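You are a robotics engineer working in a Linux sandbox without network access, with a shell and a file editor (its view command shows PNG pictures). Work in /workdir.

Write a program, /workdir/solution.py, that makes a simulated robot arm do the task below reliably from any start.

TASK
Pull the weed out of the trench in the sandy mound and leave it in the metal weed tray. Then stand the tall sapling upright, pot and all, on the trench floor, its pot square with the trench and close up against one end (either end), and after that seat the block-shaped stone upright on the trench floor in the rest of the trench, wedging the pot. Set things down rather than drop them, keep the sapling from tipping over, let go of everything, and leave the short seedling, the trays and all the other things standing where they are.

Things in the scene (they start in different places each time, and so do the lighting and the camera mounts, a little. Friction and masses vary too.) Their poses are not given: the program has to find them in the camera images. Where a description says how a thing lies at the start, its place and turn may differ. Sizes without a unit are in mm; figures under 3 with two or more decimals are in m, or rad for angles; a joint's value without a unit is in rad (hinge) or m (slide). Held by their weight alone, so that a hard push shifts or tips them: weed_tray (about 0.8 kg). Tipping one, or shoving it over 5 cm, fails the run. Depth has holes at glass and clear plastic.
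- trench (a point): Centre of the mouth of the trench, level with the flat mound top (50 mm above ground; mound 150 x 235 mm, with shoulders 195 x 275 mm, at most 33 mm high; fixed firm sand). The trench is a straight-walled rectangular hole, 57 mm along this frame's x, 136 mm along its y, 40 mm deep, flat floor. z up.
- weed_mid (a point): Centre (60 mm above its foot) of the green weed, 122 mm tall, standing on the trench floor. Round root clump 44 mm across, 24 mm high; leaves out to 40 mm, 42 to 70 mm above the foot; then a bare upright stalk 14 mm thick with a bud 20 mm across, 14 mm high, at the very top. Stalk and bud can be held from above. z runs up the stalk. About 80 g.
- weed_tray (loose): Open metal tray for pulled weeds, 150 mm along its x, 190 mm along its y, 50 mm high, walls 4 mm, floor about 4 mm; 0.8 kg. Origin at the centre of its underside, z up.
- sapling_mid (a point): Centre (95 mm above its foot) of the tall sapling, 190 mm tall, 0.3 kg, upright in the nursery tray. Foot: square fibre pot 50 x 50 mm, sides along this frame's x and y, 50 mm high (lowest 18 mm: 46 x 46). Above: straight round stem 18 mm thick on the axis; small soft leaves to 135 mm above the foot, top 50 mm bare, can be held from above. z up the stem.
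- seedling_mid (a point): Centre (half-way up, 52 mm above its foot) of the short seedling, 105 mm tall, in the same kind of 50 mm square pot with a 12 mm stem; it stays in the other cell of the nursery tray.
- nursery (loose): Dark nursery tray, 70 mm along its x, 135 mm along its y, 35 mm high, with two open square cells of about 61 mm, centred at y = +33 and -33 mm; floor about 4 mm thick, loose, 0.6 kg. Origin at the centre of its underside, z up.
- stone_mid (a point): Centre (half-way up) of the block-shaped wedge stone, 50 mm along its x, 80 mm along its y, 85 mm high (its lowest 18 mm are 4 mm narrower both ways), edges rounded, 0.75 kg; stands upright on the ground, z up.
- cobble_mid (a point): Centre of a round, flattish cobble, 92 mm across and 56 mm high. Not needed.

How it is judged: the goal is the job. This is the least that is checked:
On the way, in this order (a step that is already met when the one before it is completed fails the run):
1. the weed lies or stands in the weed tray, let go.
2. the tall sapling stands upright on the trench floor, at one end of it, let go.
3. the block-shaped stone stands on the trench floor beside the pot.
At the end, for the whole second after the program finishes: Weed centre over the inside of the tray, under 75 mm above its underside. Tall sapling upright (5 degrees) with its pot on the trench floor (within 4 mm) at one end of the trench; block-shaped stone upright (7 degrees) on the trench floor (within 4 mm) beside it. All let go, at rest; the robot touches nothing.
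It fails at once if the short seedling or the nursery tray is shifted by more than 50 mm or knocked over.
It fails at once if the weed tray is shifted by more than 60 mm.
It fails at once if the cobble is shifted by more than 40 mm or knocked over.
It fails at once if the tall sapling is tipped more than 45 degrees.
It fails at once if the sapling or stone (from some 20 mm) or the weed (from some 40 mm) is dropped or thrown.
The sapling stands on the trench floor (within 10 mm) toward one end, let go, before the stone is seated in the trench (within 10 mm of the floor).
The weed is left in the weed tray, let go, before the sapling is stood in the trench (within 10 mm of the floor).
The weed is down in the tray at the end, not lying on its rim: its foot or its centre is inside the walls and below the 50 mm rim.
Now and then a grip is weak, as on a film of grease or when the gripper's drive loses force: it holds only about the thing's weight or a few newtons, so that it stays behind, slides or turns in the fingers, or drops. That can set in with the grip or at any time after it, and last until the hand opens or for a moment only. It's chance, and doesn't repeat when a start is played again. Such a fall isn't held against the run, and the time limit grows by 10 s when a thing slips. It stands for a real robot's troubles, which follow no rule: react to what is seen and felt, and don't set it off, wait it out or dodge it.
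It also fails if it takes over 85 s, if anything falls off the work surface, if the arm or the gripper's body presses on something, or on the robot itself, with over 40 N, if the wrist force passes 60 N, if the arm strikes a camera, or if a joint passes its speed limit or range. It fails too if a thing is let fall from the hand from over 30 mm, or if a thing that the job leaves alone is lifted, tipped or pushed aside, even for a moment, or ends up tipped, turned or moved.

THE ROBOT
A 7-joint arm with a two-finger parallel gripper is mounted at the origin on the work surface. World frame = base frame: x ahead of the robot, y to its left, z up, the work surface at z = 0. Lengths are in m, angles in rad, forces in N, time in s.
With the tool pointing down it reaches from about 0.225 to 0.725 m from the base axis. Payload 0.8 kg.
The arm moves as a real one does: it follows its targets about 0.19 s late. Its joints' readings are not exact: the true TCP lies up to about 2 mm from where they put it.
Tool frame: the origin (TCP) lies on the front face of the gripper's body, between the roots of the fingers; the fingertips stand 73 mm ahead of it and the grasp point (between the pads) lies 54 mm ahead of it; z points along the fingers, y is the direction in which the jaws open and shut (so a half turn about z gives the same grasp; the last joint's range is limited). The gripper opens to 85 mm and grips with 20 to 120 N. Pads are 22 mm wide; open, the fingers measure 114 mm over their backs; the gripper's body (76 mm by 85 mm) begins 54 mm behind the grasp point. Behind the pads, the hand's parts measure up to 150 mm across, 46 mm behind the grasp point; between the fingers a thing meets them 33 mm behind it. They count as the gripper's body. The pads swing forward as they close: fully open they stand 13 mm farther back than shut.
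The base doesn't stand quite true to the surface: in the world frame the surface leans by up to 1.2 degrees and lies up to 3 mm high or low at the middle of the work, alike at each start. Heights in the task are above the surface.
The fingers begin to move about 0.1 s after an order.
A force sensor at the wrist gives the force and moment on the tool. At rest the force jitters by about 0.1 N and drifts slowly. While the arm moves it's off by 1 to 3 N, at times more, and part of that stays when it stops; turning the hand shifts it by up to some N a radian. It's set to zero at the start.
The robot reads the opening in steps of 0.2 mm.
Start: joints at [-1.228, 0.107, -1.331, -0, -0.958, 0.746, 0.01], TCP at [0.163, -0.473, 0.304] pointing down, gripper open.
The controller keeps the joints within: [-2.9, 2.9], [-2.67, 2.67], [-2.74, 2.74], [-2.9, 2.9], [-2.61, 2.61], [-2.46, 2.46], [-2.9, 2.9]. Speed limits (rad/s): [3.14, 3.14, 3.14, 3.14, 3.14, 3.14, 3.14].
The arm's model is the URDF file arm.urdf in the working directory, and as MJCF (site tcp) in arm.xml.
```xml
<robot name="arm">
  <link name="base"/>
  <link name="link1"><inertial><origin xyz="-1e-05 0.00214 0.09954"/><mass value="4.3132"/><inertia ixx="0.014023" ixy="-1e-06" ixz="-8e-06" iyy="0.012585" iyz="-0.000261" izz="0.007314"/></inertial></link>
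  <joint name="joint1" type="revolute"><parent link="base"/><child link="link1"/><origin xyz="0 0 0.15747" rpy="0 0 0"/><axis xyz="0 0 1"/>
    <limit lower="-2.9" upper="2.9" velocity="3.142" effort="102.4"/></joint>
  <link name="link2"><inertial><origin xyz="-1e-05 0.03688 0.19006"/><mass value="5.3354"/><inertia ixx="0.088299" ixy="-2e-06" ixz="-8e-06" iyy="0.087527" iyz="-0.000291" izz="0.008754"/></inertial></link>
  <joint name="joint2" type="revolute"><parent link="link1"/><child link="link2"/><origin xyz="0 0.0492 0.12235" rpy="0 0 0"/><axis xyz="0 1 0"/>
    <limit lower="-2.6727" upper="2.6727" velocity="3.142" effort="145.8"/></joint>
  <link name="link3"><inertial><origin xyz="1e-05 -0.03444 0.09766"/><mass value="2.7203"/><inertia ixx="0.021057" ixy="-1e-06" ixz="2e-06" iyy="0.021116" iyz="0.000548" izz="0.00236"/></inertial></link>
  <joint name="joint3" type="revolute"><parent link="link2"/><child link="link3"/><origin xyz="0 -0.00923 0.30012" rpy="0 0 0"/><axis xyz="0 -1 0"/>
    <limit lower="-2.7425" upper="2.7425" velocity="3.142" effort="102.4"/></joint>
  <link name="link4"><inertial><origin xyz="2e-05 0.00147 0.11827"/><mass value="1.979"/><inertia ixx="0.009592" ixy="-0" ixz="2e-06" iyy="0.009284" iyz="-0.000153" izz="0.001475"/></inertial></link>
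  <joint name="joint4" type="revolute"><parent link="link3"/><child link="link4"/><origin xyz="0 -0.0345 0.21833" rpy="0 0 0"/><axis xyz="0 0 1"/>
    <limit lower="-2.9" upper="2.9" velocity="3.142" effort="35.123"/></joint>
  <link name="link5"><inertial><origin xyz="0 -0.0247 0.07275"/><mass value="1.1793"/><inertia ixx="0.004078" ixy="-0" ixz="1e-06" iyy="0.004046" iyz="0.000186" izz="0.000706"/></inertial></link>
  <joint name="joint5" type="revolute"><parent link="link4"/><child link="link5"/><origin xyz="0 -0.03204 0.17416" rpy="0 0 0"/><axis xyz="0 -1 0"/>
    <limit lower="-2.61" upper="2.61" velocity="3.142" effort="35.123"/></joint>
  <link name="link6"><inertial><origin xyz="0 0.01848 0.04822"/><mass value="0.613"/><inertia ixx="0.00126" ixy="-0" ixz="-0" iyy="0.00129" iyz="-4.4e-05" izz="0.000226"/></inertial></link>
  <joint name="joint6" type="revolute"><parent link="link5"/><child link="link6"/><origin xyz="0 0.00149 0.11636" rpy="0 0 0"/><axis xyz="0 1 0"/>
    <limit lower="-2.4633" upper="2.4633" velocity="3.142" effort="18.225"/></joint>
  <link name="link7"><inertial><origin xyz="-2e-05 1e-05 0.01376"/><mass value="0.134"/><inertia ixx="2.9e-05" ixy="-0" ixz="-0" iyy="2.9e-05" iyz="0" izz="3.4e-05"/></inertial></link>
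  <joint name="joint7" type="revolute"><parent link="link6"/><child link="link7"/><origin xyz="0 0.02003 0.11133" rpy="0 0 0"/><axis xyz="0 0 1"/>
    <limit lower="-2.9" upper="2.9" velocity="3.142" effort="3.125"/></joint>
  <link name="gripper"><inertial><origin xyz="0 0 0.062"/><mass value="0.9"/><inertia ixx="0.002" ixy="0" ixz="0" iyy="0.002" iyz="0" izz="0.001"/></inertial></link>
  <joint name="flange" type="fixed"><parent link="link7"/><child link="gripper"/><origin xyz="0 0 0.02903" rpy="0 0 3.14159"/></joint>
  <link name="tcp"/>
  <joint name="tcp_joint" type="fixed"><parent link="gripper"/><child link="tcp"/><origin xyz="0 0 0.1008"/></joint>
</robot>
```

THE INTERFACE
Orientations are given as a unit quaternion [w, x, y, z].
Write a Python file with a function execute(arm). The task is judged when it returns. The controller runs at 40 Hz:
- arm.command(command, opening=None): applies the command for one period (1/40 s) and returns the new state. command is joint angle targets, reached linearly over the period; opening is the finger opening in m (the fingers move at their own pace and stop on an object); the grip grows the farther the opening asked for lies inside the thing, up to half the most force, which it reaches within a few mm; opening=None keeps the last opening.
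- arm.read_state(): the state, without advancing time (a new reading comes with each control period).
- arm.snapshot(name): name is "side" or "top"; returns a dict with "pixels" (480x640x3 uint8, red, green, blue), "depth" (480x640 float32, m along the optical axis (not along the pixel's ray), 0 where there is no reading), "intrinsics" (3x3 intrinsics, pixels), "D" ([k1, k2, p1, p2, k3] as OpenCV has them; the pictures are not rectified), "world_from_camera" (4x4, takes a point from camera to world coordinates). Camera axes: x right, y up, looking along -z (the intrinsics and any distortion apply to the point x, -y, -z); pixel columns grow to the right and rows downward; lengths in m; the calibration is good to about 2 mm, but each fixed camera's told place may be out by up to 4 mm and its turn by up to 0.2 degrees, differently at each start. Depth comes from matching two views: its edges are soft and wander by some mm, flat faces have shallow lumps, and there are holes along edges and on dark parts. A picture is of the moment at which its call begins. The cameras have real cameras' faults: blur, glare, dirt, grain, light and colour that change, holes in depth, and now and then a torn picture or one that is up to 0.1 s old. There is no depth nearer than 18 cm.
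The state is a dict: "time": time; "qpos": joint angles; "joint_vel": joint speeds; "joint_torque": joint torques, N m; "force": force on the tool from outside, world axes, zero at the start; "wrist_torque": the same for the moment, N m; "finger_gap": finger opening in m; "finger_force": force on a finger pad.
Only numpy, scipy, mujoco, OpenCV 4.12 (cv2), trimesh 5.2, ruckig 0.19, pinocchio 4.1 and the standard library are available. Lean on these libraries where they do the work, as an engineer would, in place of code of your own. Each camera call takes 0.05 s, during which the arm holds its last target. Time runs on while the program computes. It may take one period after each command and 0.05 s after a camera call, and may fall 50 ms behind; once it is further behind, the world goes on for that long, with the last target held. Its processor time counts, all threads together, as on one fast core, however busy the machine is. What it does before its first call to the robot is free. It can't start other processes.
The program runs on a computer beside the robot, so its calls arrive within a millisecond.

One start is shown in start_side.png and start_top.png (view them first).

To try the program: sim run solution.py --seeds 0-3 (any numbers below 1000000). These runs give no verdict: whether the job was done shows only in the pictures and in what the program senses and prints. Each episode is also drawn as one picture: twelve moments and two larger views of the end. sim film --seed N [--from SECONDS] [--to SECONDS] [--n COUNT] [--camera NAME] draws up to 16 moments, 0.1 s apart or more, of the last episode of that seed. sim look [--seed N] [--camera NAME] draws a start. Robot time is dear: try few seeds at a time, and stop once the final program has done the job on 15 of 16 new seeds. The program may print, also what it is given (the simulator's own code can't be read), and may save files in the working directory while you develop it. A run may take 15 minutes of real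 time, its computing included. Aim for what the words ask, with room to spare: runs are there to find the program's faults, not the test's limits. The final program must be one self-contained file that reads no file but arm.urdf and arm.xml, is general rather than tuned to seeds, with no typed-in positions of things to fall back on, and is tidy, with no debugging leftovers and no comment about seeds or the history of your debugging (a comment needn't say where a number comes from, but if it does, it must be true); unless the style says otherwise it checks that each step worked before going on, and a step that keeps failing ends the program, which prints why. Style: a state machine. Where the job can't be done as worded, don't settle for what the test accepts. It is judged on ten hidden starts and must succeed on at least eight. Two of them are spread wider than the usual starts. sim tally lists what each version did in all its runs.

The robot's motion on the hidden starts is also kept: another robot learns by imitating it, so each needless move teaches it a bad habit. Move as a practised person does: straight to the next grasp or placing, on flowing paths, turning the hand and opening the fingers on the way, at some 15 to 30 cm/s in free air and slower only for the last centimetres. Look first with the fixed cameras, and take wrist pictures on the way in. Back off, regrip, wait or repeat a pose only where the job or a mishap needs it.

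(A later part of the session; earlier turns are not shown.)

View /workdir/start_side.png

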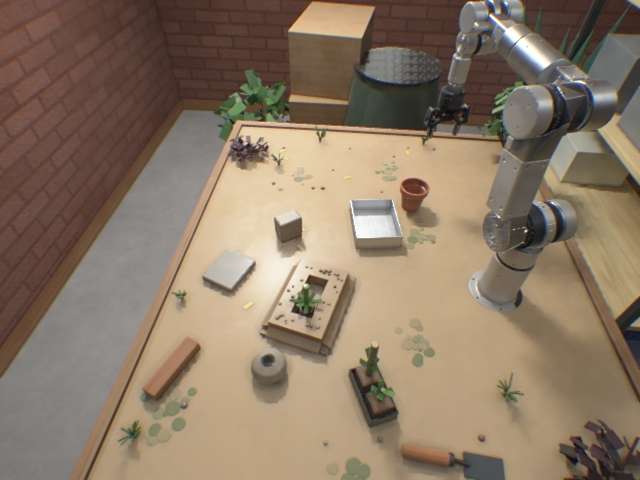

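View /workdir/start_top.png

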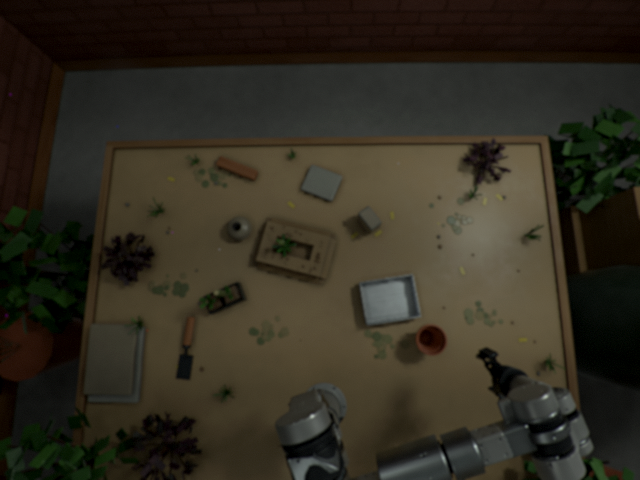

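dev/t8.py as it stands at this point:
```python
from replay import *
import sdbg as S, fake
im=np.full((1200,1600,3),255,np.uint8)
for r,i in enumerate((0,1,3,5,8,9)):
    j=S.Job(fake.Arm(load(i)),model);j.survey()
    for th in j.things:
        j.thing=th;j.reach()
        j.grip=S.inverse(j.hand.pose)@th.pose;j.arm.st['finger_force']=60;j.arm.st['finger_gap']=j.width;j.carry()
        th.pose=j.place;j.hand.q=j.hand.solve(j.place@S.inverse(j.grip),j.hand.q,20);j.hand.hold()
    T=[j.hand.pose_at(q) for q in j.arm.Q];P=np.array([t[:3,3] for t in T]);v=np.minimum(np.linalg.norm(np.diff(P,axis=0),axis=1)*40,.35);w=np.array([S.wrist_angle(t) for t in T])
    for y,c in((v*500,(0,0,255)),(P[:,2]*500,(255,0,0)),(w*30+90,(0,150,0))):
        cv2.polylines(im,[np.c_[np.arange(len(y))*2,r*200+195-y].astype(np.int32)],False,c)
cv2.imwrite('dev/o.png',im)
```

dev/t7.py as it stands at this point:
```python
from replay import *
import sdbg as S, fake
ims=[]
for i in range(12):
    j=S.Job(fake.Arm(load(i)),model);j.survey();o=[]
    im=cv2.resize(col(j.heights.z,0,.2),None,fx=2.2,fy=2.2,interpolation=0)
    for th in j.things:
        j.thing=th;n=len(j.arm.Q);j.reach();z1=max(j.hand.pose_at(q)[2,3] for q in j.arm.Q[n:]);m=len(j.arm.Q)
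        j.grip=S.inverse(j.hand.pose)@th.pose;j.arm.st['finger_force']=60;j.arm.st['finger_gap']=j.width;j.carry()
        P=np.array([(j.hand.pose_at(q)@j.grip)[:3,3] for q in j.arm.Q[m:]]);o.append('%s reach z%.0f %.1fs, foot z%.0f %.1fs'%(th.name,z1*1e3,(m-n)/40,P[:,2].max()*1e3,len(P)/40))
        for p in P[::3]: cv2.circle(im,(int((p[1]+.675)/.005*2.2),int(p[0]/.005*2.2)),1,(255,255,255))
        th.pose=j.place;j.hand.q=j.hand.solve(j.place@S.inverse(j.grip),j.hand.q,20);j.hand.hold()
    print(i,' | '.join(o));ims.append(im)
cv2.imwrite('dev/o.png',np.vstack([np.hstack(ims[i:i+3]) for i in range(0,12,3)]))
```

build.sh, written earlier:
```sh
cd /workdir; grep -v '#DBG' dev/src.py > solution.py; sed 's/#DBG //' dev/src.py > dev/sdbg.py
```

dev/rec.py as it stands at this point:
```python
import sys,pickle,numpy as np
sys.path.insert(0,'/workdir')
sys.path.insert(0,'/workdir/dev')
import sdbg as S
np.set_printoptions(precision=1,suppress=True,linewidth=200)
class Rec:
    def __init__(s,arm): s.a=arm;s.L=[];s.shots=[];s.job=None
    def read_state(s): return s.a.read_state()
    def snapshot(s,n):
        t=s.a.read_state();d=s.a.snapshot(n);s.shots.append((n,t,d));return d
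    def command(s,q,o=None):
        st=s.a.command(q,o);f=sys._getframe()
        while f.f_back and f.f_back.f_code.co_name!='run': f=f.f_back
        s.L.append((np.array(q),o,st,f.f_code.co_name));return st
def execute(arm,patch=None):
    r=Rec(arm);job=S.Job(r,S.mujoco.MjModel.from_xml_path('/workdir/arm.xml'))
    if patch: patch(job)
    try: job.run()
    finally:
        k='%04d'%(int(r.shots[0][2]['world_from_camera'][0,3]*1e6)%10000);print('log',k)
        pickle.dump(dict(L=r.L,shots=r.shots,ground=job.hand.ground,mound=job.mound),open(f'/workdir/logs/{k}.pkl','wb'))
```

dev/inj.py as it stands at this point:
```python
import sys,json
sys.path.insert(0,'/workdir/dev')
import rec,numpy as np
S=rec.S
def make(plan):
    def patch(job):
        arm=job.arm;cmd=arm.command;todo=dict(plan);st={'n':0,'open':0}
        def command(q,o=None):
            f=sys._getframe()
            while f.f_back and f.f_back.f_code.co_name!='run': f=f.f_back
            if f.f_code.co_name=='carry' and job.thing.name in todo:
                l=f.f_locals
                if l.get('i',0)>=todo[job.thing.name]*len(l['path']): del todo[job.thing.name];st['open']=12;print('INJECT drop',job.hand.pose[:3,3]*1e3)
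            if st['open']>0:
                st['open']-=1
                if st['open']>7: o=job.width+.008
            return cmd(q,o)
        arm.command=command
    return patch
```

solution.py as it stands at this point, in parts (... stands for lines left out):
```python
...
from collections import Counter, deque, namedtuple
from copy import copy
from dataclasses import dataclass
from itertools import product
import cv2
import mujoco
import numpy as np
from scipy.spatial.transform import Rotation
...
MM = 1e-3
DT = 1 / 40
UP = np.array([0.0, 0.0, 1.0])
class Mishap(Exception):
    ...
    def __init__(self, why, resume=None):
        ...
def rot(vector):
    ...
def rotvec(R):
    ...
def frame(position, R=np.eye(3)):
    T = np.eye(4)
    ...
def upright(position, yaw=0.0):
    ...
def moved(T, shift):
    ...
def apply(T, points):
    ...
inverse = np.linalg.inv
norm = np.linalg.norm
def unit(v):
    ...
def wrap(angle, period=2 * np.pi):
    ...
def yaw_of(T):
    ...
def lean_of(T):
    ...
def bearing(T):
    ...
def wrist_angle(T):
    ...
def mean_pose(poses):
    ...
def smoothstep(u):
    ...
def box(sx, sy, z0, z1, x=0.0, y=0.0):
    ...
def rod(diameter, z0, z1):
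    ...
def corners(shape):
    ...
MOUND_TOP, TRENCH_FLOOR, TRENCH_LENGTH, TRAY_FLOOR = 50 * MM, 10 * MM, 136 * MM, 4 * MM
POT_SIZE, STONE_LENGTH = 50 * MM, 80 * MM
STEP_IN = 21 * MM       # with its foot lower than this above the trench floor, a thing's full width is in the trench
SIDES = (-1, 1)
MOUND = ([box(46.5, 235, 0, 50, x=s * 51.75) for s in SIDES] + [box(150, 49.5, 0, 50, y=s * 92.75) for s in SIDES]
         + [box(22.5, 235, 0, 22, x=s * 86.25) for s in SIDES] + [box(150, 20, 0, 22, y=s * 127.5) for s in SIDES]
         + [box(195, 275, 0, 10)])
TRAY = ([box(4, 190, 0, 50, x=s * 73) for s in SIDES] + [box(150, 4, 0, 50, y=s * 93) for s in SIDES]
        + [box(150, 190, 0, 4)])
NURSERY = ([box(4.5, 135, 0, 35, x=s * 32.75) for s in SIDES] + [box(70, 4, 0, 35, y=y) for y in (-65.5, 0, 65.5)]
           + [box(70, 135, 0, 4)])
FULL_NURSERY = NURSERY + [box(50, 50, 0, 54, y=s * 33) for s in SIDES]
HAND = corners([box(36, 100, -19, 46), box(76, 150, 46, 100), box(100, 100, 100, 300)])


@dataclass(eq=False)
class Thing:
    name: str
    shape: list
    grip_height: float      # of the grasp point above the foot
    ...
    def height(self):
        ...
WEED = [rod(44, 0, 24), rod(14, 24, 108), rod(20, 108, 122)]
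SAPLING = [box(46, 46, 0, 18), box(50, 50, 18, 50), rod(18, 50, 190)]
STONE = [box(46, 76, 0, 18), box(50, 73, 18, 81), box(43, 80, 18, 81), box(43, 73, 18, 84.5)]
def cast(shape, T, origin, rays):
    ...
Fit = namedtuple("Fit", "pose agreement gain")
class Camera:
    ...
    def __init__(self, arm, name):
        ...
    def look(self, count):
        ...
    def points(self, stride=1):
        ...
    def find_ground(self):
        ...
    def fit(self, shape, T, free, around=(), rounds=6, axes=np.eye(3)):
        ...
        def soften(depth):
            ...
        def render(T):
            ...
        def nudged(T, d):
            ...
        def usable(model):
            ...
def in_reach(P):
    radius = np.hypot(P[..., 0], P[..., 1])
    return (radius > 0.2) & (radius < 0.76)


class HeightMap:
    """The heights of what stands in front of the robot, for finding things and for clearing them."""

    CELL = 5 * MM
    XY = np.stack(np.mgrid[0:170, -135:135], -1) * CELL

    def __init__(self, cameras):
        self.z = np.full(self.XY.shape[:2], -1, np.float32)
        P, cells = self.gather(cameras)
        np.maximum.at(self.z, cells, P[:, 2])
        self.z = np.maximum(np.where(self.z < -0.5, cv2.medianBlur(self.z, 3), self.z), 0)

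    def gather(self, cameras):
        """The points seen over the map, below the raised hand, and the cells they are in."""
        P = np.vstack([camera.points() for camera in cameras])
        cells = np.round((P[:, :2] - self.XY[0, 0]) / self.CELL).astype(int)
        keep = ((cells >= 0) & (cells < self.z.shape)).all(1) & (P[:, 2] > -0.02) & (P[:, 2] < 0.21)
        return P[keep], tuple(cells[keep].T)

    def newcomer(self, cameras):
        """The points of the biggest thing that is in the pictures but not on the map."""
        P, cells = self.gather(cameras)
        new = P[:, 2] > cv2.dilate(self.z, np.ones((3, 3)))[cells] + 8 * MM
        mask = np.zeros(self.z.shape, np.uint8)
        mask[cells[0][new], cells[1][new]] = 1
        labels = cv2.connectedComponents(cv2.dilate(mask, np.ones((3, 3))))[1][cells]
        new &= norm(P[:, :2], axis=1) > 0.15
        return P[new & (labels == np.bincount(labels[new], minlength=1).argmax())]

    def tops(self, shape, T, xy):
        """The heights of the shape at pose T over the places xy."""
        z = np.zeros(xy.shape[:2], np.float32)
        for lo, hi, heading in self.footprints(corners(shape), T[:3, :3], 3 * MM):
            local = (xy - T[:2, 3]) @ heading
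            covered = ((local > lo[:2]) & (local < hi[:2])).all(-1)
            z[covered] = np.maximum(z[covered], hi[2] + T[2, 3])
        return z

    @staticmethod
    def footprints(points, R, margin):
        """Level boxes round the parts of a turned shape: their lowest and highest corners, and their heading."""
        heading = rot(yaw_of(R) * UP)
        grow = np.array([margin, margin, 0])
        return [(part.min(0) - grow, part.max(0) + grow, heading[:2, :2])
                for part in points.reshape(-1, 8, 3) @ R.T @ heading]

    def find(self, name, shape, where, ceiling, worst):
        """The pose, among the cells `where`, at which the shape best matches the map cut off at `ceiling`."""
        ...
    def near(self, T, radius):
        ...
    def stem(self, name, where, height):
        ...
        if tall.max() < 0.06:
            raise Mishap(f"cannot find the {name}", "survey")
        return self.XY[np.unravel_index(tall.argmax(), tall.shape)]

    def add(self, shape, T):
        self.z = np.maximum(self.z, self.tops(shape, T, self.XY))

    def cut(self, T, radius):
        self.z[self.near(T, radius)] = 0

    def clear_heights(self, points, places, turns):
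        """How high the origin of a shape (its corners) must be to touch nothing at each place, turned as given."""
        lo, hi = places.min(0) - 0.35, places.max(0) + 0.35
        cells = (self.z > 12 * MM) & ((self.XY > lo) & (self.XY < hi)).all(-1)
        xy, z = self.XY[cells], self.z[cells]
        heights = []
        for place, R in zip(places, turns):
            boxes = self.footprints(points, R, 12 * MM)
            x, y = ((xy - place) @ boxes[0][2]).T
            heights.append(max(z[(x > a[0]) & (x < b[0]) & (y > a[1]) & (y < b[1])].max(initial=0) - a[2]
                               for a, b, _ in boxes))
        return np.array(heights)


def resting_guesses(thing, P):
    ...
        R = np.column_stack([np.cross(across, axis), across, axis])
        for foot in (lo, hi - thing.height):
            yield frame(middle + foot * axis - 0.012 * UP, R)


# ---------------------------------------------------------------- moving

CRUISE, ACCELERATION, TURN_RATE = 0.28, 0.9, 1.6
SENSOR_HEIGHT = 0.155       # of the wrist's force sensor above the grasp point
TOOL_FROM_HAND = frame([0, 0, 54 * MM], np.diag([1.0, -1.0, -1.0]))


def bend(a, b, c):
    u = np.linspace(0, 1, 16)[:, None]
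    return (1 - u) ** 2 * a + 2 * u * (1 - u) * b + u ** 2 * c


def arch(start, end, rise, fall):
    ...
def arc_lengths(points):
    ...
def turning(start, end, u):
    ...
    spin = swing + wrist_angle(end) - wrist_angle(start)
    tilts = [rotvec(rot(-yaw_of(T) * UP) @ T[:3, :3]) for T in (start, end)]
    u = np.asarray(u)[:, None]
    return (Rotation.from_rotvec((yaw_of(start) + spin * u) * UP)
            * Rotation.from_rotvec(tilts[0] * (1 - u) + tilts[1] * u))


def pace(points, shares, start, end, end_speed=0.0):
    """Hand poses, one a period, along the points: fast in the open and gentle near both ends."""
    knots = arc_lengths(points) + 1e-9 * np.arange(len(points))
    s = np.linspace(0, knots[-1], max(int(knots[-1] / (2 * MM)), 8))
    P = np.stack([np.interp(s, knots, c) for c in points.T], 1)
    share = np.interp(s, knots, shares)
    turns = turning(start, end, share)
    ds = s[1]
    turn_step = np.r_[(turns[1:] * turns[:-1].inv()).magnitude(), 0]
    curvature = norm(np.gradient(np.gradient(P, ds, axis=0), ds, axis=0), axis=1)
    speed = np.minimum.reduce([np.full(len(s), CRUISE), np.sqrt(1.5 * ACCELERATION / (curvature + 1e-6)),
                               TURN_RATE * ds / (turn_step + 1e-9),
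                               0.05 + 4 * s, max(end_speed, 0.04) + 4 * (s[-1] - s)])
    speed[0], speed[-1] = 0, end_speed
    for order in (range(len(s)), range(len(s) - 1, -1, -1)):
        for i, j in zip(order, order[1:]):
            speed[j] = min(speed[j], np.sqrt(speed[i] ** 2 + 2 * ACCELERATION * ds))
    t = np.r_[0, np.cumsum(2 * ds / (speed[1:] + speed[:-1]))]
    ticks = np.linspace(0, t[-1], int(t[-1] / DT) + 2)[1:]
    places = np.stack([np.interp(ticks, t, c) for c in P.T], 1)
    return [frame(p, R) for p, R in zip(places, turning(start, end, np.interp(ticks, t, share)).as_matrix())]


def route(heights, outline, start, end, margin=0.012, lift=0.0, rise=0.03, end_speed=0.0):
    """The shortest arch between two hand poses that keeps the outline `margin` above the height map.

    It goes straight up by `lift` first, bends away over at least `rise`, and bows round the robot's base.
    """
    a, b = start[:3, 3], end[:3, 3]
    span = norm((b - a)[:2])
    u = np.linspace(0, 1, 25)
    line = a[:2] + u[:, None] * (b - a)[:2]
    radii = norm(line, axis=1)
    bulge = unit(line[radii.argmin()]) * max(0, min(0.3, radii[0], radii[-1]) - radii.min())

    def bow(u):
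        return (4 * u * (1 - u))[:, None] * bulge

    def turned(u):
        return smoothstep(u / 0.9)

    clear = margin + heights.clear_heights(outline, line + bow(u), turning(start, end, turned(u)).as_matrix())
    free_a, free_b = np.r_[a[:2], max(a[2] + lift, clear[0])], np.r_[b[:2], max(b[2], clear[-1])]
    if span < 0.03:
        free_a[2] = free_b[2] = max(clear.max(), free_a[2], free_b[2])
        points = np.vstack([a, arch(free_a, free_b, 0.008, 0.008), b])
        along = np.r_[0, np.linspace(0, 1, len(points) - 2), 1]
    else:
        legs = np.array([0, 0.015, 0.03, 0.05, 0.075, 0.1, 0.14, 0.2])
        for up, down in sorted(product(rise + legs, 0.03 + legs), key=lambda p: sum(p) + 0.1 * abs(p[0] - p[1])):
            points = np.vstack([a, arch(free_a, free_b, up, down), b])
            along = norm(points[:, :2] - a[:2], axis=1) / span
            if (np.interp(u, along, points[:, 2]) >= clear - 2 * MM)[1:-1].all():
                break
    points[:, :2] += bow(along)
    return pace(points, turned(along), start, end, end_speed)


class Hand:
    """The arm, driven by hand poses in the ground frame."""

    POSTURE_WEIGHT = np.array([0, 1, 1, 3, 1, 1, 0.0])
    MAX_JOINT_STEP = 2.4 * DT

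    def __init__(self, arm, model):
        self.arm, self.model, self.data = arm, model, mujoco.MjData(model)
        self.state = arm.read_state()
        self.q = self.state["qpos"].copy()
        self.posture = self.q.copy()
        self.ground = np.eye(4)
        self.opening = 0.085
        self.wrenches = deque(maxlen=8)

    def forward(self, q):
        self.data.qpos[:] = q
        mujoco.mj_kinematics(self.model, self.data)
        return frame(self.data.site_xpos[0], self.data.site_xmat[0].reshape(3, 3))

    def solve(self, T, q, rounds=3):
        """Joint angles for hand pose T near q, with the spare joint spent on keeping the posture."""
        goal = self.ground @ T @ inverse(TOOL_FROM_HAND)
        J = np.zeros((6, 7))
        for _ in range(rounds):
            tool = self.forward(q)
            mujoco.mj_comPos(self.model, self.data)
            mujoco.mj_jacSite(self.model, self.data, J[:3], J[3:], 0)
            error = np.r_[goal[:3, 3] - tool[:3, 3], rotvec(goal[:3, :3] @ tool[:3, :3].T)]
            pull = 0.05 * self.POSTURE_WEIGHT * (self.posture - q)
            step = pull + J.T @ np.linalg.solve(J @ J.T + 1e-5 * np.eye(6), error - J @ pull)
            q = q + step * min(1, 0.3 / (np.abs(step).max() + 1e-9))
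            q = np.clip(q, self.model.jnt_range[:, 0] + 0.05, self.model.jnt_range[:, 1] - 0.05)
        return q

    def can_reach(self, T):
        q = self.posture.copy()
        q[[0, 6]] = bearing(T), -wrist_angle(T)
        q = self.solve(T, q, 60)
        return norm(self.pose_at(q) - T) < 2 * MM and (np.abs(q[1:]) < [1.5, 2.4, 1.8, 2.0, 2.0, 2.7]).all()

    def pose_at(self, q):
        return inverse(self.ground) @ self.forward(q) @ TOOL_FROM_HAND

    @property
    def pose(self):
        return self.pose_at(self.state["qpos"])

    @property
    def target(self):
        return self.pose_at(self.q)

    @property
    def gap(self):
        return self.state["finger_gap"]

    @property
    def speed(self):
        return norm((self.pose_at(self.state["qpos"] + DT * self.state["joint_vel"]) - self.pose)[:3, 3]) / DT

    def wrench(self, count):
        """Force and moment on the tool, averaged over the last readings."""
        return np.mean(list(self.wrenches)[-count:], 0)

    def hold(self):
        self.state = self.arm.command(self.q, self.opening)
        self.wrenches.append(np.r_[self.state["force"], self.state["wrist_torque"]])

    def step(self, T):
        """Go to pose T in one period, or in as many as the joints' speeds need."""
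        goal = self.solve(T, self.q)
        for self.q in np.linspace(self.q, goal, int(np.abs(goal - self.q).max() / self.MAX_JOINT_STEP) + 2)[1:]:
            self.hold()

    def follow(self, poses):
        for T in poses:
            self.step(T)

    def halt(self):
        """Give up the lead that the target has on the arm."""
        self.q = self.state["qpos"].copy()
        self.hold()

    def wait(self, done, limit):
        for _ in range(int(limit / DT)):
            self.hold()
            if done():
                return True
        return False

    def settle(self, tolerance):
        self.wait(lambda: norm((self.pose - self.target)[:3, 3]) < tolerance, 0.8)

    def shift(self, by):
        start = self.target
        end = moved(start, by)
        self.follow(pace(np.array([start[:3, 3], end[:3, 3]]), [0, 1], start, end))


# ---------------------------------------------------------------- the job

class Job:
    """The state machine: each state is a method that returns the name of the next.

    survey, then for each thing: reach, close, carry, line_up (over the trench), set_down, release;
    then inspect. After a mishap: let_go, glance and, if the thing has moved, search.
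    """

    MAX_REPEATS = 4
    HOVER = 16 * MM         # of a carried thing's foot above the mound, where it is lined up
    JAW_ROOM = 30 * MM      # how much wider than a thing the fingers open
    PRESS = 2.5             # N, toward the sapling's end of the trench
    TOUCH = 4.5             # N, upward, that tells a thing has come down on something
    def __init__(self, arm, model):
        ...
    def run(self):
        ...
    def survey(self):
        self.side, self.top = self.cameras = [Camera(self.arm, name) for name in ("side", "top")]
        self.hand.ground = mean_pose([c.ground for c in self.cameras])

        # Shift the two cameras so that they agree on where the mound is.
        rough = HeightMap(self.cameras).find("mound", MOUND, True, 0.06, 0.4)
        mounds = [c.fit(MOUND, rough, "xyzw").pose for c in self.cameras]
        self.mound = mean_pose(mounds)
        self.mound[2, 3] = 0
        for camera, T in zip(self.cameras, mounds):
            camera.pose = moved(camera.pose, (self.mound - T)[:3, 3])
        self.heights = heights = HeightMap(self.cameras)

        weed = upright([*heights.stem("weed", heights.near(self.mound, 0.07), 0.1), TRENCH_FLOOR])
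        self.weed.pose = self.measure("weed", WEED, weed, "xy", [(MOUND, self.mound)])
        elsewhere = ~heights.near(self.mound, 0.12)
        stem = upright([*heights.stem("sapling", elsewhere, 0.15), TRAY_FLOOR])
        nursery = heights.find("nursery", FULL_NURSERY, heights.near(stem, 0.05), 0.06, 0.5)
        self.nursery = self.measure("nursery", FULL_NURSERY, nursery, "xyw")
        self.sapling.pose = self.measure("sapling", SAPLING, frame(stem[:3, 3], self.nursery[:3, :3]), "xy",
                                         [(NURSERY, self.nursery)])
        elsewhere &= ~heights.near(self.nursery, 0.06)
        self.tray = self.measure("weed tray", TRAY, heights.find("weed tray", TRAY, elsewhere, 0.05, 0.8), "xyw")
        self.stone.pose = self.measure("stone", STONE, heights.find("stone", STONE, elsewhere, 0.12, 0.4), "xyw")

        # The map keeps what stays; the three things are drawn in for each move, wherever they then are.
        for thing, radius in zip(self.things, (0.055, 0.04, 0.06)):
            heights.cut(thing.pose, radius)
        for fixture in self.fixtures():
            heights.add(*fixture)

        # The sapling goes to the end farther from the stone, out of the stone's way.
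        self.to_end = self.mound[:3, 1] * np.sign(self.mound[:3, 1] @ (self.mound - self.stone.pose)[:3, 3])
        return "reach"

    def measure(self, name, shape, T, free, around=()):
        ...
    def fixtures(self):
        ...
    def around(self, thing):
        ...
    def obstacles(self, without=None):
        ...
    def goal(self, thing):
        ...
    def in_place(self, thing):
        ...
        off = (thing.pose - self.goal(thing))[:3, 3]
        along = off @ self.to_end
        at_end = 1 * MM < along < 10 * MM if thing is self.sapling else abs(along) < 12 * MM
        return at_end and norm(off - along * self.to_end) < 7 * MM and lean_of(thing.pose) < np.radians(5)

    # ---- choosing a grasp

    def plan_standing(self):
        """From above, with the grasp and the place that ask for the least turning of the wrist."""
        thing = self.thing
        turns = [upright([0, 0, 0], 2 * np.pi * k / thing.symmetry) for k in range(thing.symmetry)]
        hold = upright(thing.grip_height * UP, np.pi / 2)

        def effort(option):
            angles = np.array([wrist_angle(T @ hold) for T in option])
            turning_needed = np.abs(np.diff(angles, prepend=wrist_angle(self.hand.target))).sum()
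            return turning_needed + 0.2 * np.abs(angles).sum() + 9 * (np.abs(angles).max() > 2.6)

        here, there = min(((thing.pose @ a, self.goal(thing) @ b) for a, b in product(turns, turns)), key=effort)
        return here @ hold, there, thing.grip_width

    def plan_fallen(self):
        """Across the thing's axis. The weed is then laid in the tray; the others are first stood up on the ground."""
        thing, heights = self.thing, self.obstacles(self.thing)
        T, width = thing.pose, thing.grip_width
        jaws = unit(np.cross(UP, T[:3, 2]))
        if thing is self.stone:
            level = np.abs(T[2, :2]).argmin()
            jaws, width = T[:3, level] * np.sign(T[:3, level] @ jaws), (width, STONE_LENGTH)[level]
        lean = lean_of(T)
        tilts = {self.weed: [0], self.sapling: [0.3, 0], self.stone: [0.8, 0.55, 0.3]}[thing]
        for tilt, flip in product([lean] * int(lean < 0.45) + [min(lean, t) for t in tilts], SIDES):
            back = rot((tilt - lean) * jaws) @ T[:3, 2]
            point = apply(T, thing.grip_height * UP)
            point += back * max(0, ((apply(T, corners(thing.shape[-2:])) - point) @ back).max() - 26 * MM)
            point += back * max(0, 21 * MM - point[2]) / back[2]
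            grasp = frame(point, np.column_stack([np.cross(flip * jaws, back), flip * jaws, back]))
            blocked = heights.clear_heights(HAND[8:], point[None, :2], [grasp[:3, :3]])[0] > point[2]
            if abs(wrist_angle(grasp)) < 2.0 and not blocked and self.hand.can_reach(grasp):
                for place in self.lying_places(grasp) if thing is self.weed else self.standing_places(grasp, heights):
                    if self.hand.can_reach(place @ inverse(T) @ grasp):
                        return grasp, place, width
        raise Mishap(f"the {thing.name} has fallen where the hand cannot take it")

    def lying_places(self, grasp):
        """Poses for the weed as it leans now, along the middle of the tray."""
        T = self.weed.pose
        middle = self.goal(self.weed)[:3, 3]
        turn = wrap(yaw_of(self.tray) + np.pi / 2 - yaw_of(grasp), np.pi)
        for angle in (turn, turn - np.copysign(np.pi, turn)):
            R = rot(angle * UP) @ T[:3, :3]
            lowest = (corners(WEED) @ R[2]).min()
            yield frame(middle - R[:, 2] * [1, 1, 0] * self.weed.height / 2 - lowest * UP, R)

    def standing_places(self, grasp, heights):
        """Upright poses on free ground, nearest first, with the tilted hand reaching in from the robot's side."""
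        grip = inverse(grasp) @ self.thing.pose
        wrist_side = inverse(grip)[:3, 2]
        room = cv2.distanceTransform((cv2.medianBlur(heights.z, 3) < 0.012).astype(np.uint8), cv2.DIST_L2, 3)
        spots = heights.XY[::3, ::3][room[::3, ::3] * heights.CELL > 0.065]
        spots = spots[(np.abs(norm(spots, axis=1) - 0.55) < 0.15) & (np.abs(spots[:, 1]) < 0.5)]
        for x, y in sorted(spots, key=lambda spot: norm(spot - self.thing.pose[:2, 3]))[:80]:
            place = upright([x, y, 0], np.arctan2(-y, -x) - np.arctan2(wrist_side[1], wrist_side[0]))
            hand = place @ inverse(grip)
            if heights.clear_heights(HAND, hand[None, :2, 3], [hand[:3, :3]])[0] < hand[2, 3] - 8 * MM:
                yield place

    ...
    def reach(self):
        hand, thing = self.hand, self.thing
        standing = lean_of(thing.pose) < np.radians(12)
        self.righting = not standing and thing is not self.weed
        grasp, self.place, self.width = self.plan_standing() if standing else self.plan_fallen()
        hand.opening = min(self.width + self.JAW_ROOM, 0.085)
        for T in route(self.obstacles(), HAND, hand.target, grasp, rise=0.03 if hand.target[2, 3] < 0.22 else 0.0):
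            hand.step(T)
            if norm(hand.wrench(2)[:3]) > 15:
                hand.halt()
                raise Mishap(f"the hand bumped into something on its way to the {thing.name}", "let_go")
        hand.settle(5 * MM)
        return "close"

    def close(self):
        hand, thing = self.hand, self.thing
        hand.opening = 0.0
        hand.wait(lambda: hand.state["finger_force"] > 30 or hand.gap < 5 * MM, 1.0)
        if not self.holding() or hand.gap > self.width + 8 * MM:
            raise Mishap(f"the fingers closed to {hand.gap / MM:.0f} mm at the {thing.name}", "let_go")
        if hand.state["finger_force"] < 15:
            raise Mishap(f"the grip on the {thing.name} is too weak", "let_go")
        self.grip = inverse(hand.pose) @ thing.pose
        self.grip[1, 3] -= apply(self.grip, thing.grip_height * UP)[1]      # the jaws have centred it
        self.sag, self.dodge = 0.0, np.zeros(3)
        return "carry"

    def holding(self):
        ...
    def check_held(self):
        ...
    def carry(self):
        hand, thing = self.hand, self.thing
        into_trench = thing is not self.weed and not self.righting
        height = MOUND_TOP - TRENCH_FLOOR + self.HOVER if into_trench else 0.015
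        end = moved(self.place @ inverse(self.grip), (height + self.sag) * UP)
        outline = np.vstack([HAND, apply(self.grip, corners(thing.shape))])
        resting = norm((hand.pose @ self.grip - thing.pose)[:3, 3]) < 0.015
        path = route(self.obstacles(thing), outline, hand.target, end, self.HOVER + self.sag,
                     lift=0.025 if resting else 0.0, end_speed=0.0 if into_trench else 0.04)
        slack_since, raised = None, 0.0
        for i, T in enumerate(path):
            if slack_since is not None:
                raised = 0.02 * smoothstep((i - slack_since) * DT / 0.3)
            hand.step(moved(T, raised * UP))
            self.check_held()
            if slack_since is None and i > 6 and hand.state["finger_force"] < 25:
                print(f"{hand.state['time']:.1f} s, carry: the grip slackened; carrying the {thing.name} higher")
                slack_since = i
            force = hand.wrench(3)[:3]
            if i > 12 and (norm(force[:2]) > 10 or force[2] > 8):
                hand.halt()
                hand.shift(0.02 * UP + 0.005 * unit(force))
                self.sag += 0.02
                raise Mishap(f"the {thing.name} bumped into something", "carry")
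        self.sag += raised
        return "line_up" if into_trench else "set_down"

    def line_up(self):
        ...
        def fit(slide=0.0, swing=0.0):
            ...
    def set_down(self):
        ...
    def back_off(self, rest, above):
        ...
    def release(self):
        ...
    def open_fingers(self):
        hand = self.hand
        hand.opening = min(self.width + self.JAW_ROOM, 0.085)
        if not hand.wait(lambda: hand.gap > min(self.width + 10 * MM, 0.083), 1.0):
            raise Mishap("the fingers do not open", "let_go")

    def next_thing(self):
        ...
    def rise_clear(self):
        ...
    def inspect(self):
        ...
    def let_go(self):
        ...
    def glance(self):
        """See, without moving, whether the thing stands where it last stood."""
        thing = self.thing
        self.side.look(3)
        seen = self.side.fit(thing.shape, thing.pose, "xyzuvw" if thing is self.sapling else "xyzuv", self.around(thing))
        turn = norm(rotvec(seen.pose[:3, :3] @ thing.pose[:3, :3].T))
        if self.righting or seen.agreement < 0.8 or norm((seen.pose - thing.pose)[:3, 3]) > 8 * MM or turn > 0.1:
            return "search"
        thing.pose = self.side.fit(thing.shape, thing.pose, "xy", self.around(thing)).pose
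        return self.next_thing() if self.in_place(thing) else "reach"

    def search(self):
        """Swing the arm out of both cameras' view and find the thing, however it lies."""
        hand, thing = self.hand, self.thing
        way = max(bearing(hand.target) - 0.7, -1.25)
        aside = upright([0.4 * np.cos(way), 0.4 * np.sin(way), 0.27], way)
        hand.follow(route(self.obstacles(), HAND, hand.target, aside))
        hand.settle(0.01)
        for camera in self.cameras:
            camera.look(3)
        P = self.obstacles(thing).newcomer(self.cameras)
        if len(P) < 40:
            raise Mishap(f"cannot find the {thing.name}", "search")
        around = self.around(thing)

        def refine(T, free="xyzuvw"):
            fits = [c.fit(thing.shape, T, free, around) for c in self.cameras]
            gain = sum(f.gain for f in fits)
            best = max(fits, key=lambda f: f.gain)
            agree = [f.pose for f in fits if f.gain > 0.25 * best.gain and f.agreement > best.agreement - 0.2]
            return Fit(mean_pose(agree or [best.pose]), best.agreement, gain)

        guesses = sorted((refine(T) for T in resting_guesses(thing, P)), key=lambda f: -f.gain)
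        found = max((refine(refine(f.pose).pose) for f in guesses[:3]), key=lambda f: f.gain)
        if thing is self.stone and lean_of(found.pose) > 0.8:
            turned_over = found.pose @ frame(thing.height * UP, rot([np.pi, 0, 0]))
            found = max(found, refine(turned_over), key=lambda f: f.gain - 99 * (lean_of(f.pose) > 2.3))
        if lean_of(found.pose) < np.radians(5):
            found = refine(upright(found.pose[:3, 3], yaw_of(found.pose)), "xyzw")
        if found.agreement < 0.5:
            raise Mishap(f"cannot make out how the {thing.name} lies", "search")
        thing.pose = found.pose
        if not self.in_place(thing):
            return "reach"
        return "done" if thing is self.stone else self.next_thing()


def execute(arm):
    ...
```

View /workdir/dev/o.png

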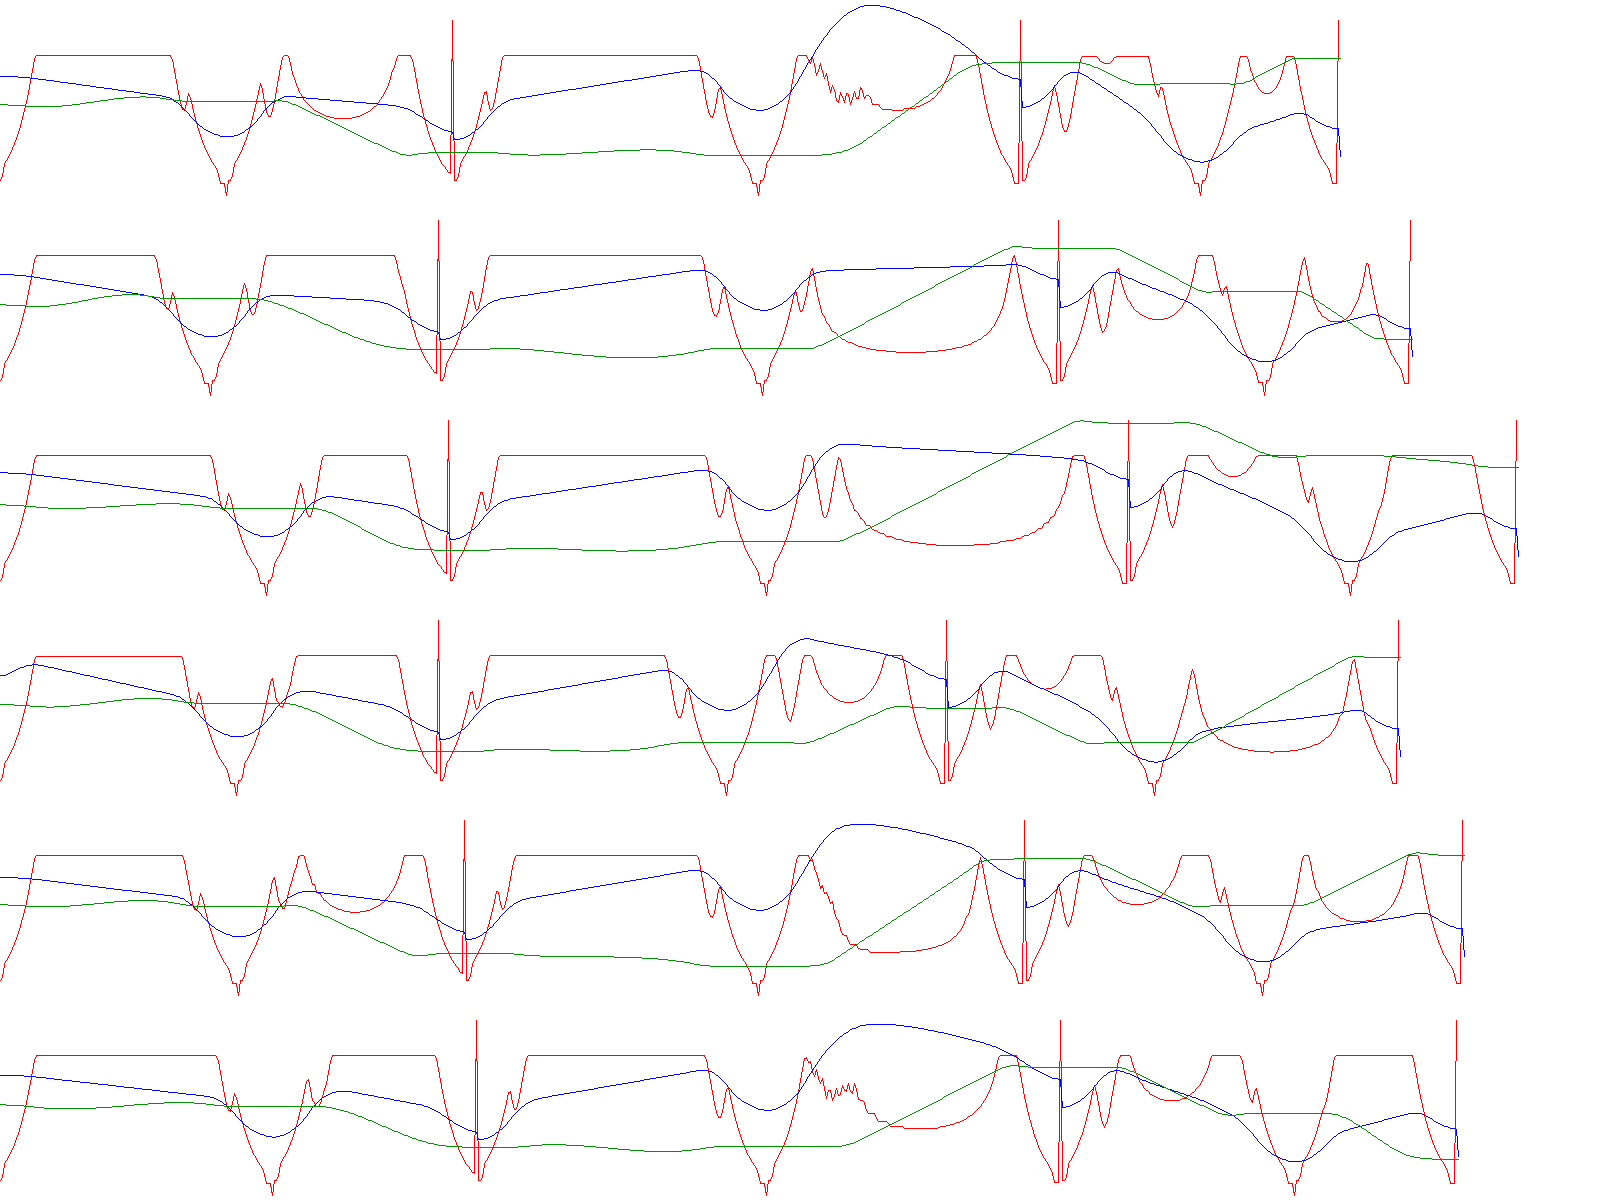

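```bash
cd /workdir; python - <<'E'
s=open('dev/src.py').read()
def rep(a,b):
    global s
    assert a in s,a
    s=s.replace(a,b)
rep("        return here @ hold, there, thing.grip_width\n","        return here @ hold, there @ inverse(here) @ thing.pose, thing.grip_width\n")
rep("u = np.linspace(0, 1, 16)[:, None]","u = np.linspace(0, 1, 100)[:, None]")
rep("np.sqrt(1.5 * ACCELERATION /","np.sqrt(2 * ACCELERATION /")
rep("CRUISE, ACCELERATION, TURN_RATE = 0.28, 0.9, 1.6","CRUISE, ACCELERATION, TURN_RATE = 0.28, 0.9, 2.0")
rep('''        legs = np.array([0, 0.015, 0.03, 0.05, 0.075, 0.1, 0.14, 0.2])
        for up, down in sorted(product(rise + legs, 0.03 + legs), key=lambda p: sum(p) + 0.1 * abs(p[0] - p[1])):
''','''        legs = np.array([0, 0.015, 0.03, 0.045, 0.06, 0.08, 0.1, 0.14, 0.2])
        for up, down in sorted(product(rise + legs, 0.03 + legs),
                               key=lambda p: sum(p) + 4 * max(free_a[2] + p[0], free_b[2] + p[1])):
''')
rep("def pace(points, shares, start, end, end_speed=0.0):","def pace(points, shares, start, end, end_speed=0.0, haste=4.0):")
rep('''fast in the open and gentle near both ends."""''','''fast in the open and gentle near both ends.

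    `shares` tells how much of the turn is done at each point; `haste` is the speed allowed per distance to go.
    """''')
rep("max(end_speed, 0.04) + 4 * (s[-1] - s)","max(end_speed, 0.04) + haste * (s[-1] - s)")
rep("rise=0.03, end_speed=0.0):","rise=0.03, **pacing):")
rep("return pace(points, turned(along), start, end, end_speed)","return pace(points, turned(along), start, end, **pacing)")
rep("def clear_heights(self, points, places, turns):","def clear_heights(self, points, places, turns, margin=12 * MM):")
rep("self.footprints(points, R, 12 * MM)","self.footprints(points, R, margin)")
rep('''HAND = corners([box(36, 100, -19, 46), box(76, 150, 46, 100), box(100, 100, 100, 300)])
''','''

def hand_outline(opening):
    """Corners of boxes round the fingers, their links, the gripper's body and the wrist."""
    gap = opening / MM
    return corners([box(22, gap + 29, -19, 18), box(40, 0.6 * gap + 90, 18, 46), box(76, 150, 46, 100),
                    box(100, 100, 100, 300)])
''')
a=s.index("    def plan_fallen(");b=s.index("    def lying_places(")
s=s[:a]+'''    def plan_fallen(self):
        """Across the thing's axis. The weed is then laid in the tray; the others are first stood up on the ground."""
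        thing, heights = self.thing, self.obstacles(self.thing)
        for grasp, width in self.fallen_grasps():
            clear = heights.clear_heights(hand_outline(self.opening_for(width)), grasp[None, :2, 3],
                                          [grasp[:3, :3]], 3 * MM)[0]
            if clear <= grasp[2, 3] + 2 * MM and abs(wrist_angle(grasp)) < 2.0 and self.hand.can_reach(grasp):
                for place in self.lying_places(grasp) if thing is self.weed else self.standing_places(grasp, heights):
                    if self.hand.can_reach(place @ inverse(thing.pose) @ grasp):
                        return grasp, place, width
        raise Mishap(f"the {thing.name} has fallen where the hand cannot take it")

    def fallen_grasps(self):
        """Hand poses and widths to try, best first; tilting the hand toward the thing's top shares out the righting."""
        thing, T = self.thing, self.thing.pose
        lean, jaws = lean_of(T), unit(np.cross(UP, T[:3, 2]))
        if thing is self.weed:
            holds, tilts = [(100, 20), (80, 14), (12, 44), (45, 14)], [0]
        elif thing is self.sapling:
            holds, tilts = [(150, 18), (165, 18), (120, 18), (90, 18)], [0.3, 0]
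        else:
            level = np.abs(T[2, :2]).argmin()
            jaws = T[:3, level] * np.sign(T[:3, level] @ jaws)
            holds, tilts = [(66, (50, 80)[level])], [0.8, 0.55, 0.3]
        tilts = [lean] if lean < 0.45 else [min(lean, tilt) for tilt in tilts]
        for (height, width), tilt, flip in product(holds, tilts, SIDES):
            back = rot((tilt - lean) * jaws) @ T[:3, 2]
            point = apply(T, height * MM * UP)
            if thing is self.stone or tilt == lean:     # keep the thing's top off the palm
                point += back * max(0, ((apply(T, corners(thing.shape)) - point) @ back).max() - 26 * MM)
            point += back * max(0, 21 * MM - point[2]) / back[2]
            yield frame(point, np.column_stack([np.cross(flip * jaws, back), flip * jaws, back])), width * MM

'''+s[b:]
rep("heights.clear_heights(HAND, hand[None","heights.clear_heights(hand_outline(0.085), hand[None")
rep('''        hand.opening = min(self.width + self.JAW_ROOM, 0.085)
        for T in route(self.obstacles(), HAND, hand.target, grasp, rise=0.03 if hand.target[2, 3] < 0.22 else 0.0):
            hand.step(T)
            if norm(hand.wrench(2)[:3]) > 15:''','''        hand.opening = self.opening_for(self.width)
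        for T in route(self.obstacles(), hand_outline(max(hand.gap, hand.opening)), hand.target, grasp,
                       rise=0.03 if hand.target[2, 3] < 0.22 else 0.0, haste=4.0 if standing else 1.0):
            hand.step(T)
            if norm(hand.wrench(1)[:3]) > 12:''')
rep("hand.opening = min(self.width + self.JAW_ROOM, 0.085)","hand.opening = self.opening_for(self.width)")
rep("    JAW_ROOM = 30 * MM      # how much wider than a thing the fingers open\n","")
rep('''    def plan_standing(self):''','''    @staticmethod
    def opening_for(width):
        return min(width + 28 * MM, 85 * MM)

    def plan_standing(self):''')
rep("np.vstack([HAND, apply","np.vstack([hand_outline(self.width), apply")
rep("route(self.obstacles(), HAND, hand.target, aside)","route(self.obstacles(), hand_outline(hand.opening), hand.target, aside)")
rep('''        self.grip[1, 3] -= apply(self.grip, thing.grip_height * UP)[1]      # the jaws have centred it''','''        self.grip[1, 3] = 0 if lean_of(thing.pose) < 0.2 else self.grip[1, 3]       # the jaws have centred it''')
rep("        self.grip[1, 3] = 0 if lean_of(thing.pose) < 0.2 else self.grip[1, 3]       # the jaws have centred it\n","        self.grip[1, 3] = 0     # the jaws have centred it\n")
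# glance: only for things that stand
rep('''        self.side.look(3)
        seen =''','''        if self.righting or lean_of(thing.pose) > 0.1:
            return "search"
        self.side.look(3)
        seen =''')
rep("if self.righting or seen.agreement < 0.8","if seen.agreement < 0.75")
rep('''"xyzuvw" if thing is self.sapling else "xyzuv"''','''"xyzuv"''')
rep('''        for fixture in self.fixtures():
''','''        heights.despeckle()
        for fixture in self.fixtures():
''')
rep('''    def cut(self''','''    def despeckle(self):
        """Lower lone cells, which are smeared edges, to their highest neighbour."""
        ring = np.ones((3, 3), np.uint8)
        ring[1, 1] = 0
        self.z = np.minimum(self.z, cv2.dilate(self.z, ring))

    def cut(self''')
open('dev/src.py','w').write(s)
E
sh dev/build.sh; python dev/t8.py; cp dev/o.png dev/o2.png; python dev/t7.py
python - <<'E'
s=open('/workdir/dev/rec.py').read()
s=s.replace("s.shots.append((n,t,d))","s.shots.append((n,t,d if len(s.shots)<24 else None))")
open('/workdir/dev/rec.py','w').write(s)
s=open('/workdir/dev/inj.py').read()
s=s.replace("st['open']=12;","st['open']=7+(22 if l['i']<12 else 5);")
open('/workdir/dev/inj.py','w').write(s)
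E
```

View /workdir/dev/o2.png

```text
0 weed reach z237 2.9s, foot z91 2.3s | sapling reach z249 3.8s, foot z184 2.6s | stone reach z246 2.2s, foot z95 1.6s
1 weed reach z241 2.6s, foot z94 2.8s | sapling reach z250 4.0s, foot z95 2.2s | stone reach z247 2.2s, foot z94 1.6s
2 weed reach z235 3.4s, foot z103 2.5s | sapling reach z248 3.2s, foot z195 2.6s | stone reach z247 2.3s, foot z96 1.6s
3 weed reach z244 3.4s, foot z91 2.2s | sapling reach z250 3.9s, foot z149 2.8s | stone reach z249 2.7s, foot z98 2.0s
4 weed reach z233 2.9s, foot z93 2.4s | sapling reach z249 3.5s, foot z97 2.2s | stone reach z250 3.0s, foot z99 2.4s
5 weed reach z237 2.9s, foot z93 2.5s | sapling reach z249 3.5s, foot z144 2.5s | stone reach z248 2.5s, foot z97 1.8s
6 weed reach z235 2.8s, foot z90 2.0s | sapling reach z249 3.7s, foot z176 2.6s | stone reach z246 2.3s, foot z97 1.6s
7 weed reach z242 3.4s, foot z93 2.4s | sapling reach z249 3.4s, foot z95 1.9s | stone reach z249 2.8s, foot z99 2.2s
8 weed reach z235 3.0s, foot z93 2.4s | sapling reach z249 3.6s, foot z177 2.1s | stone reach z249 2.6s, foot z98 2.0s
9 weed reach z240 3.4s, foot z93 2.5s | sapling reach z249 3.6s, foot z177 2.8s | stone reach z249 2.6s, foot z98 2.2s
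10 weed reach z237 3.1s, foot z90 2.0s | sapling reach z249 3.6s, foot z132 2.6s | stone reach z247 2.4s, foot z96 1.7s
11 weed reach z242 3.4s, foot z93 2.3s | sapling reach z247 3.0s, foot z96 2.0s | stone reach z247 2.4s, foot z96 1.7s
```

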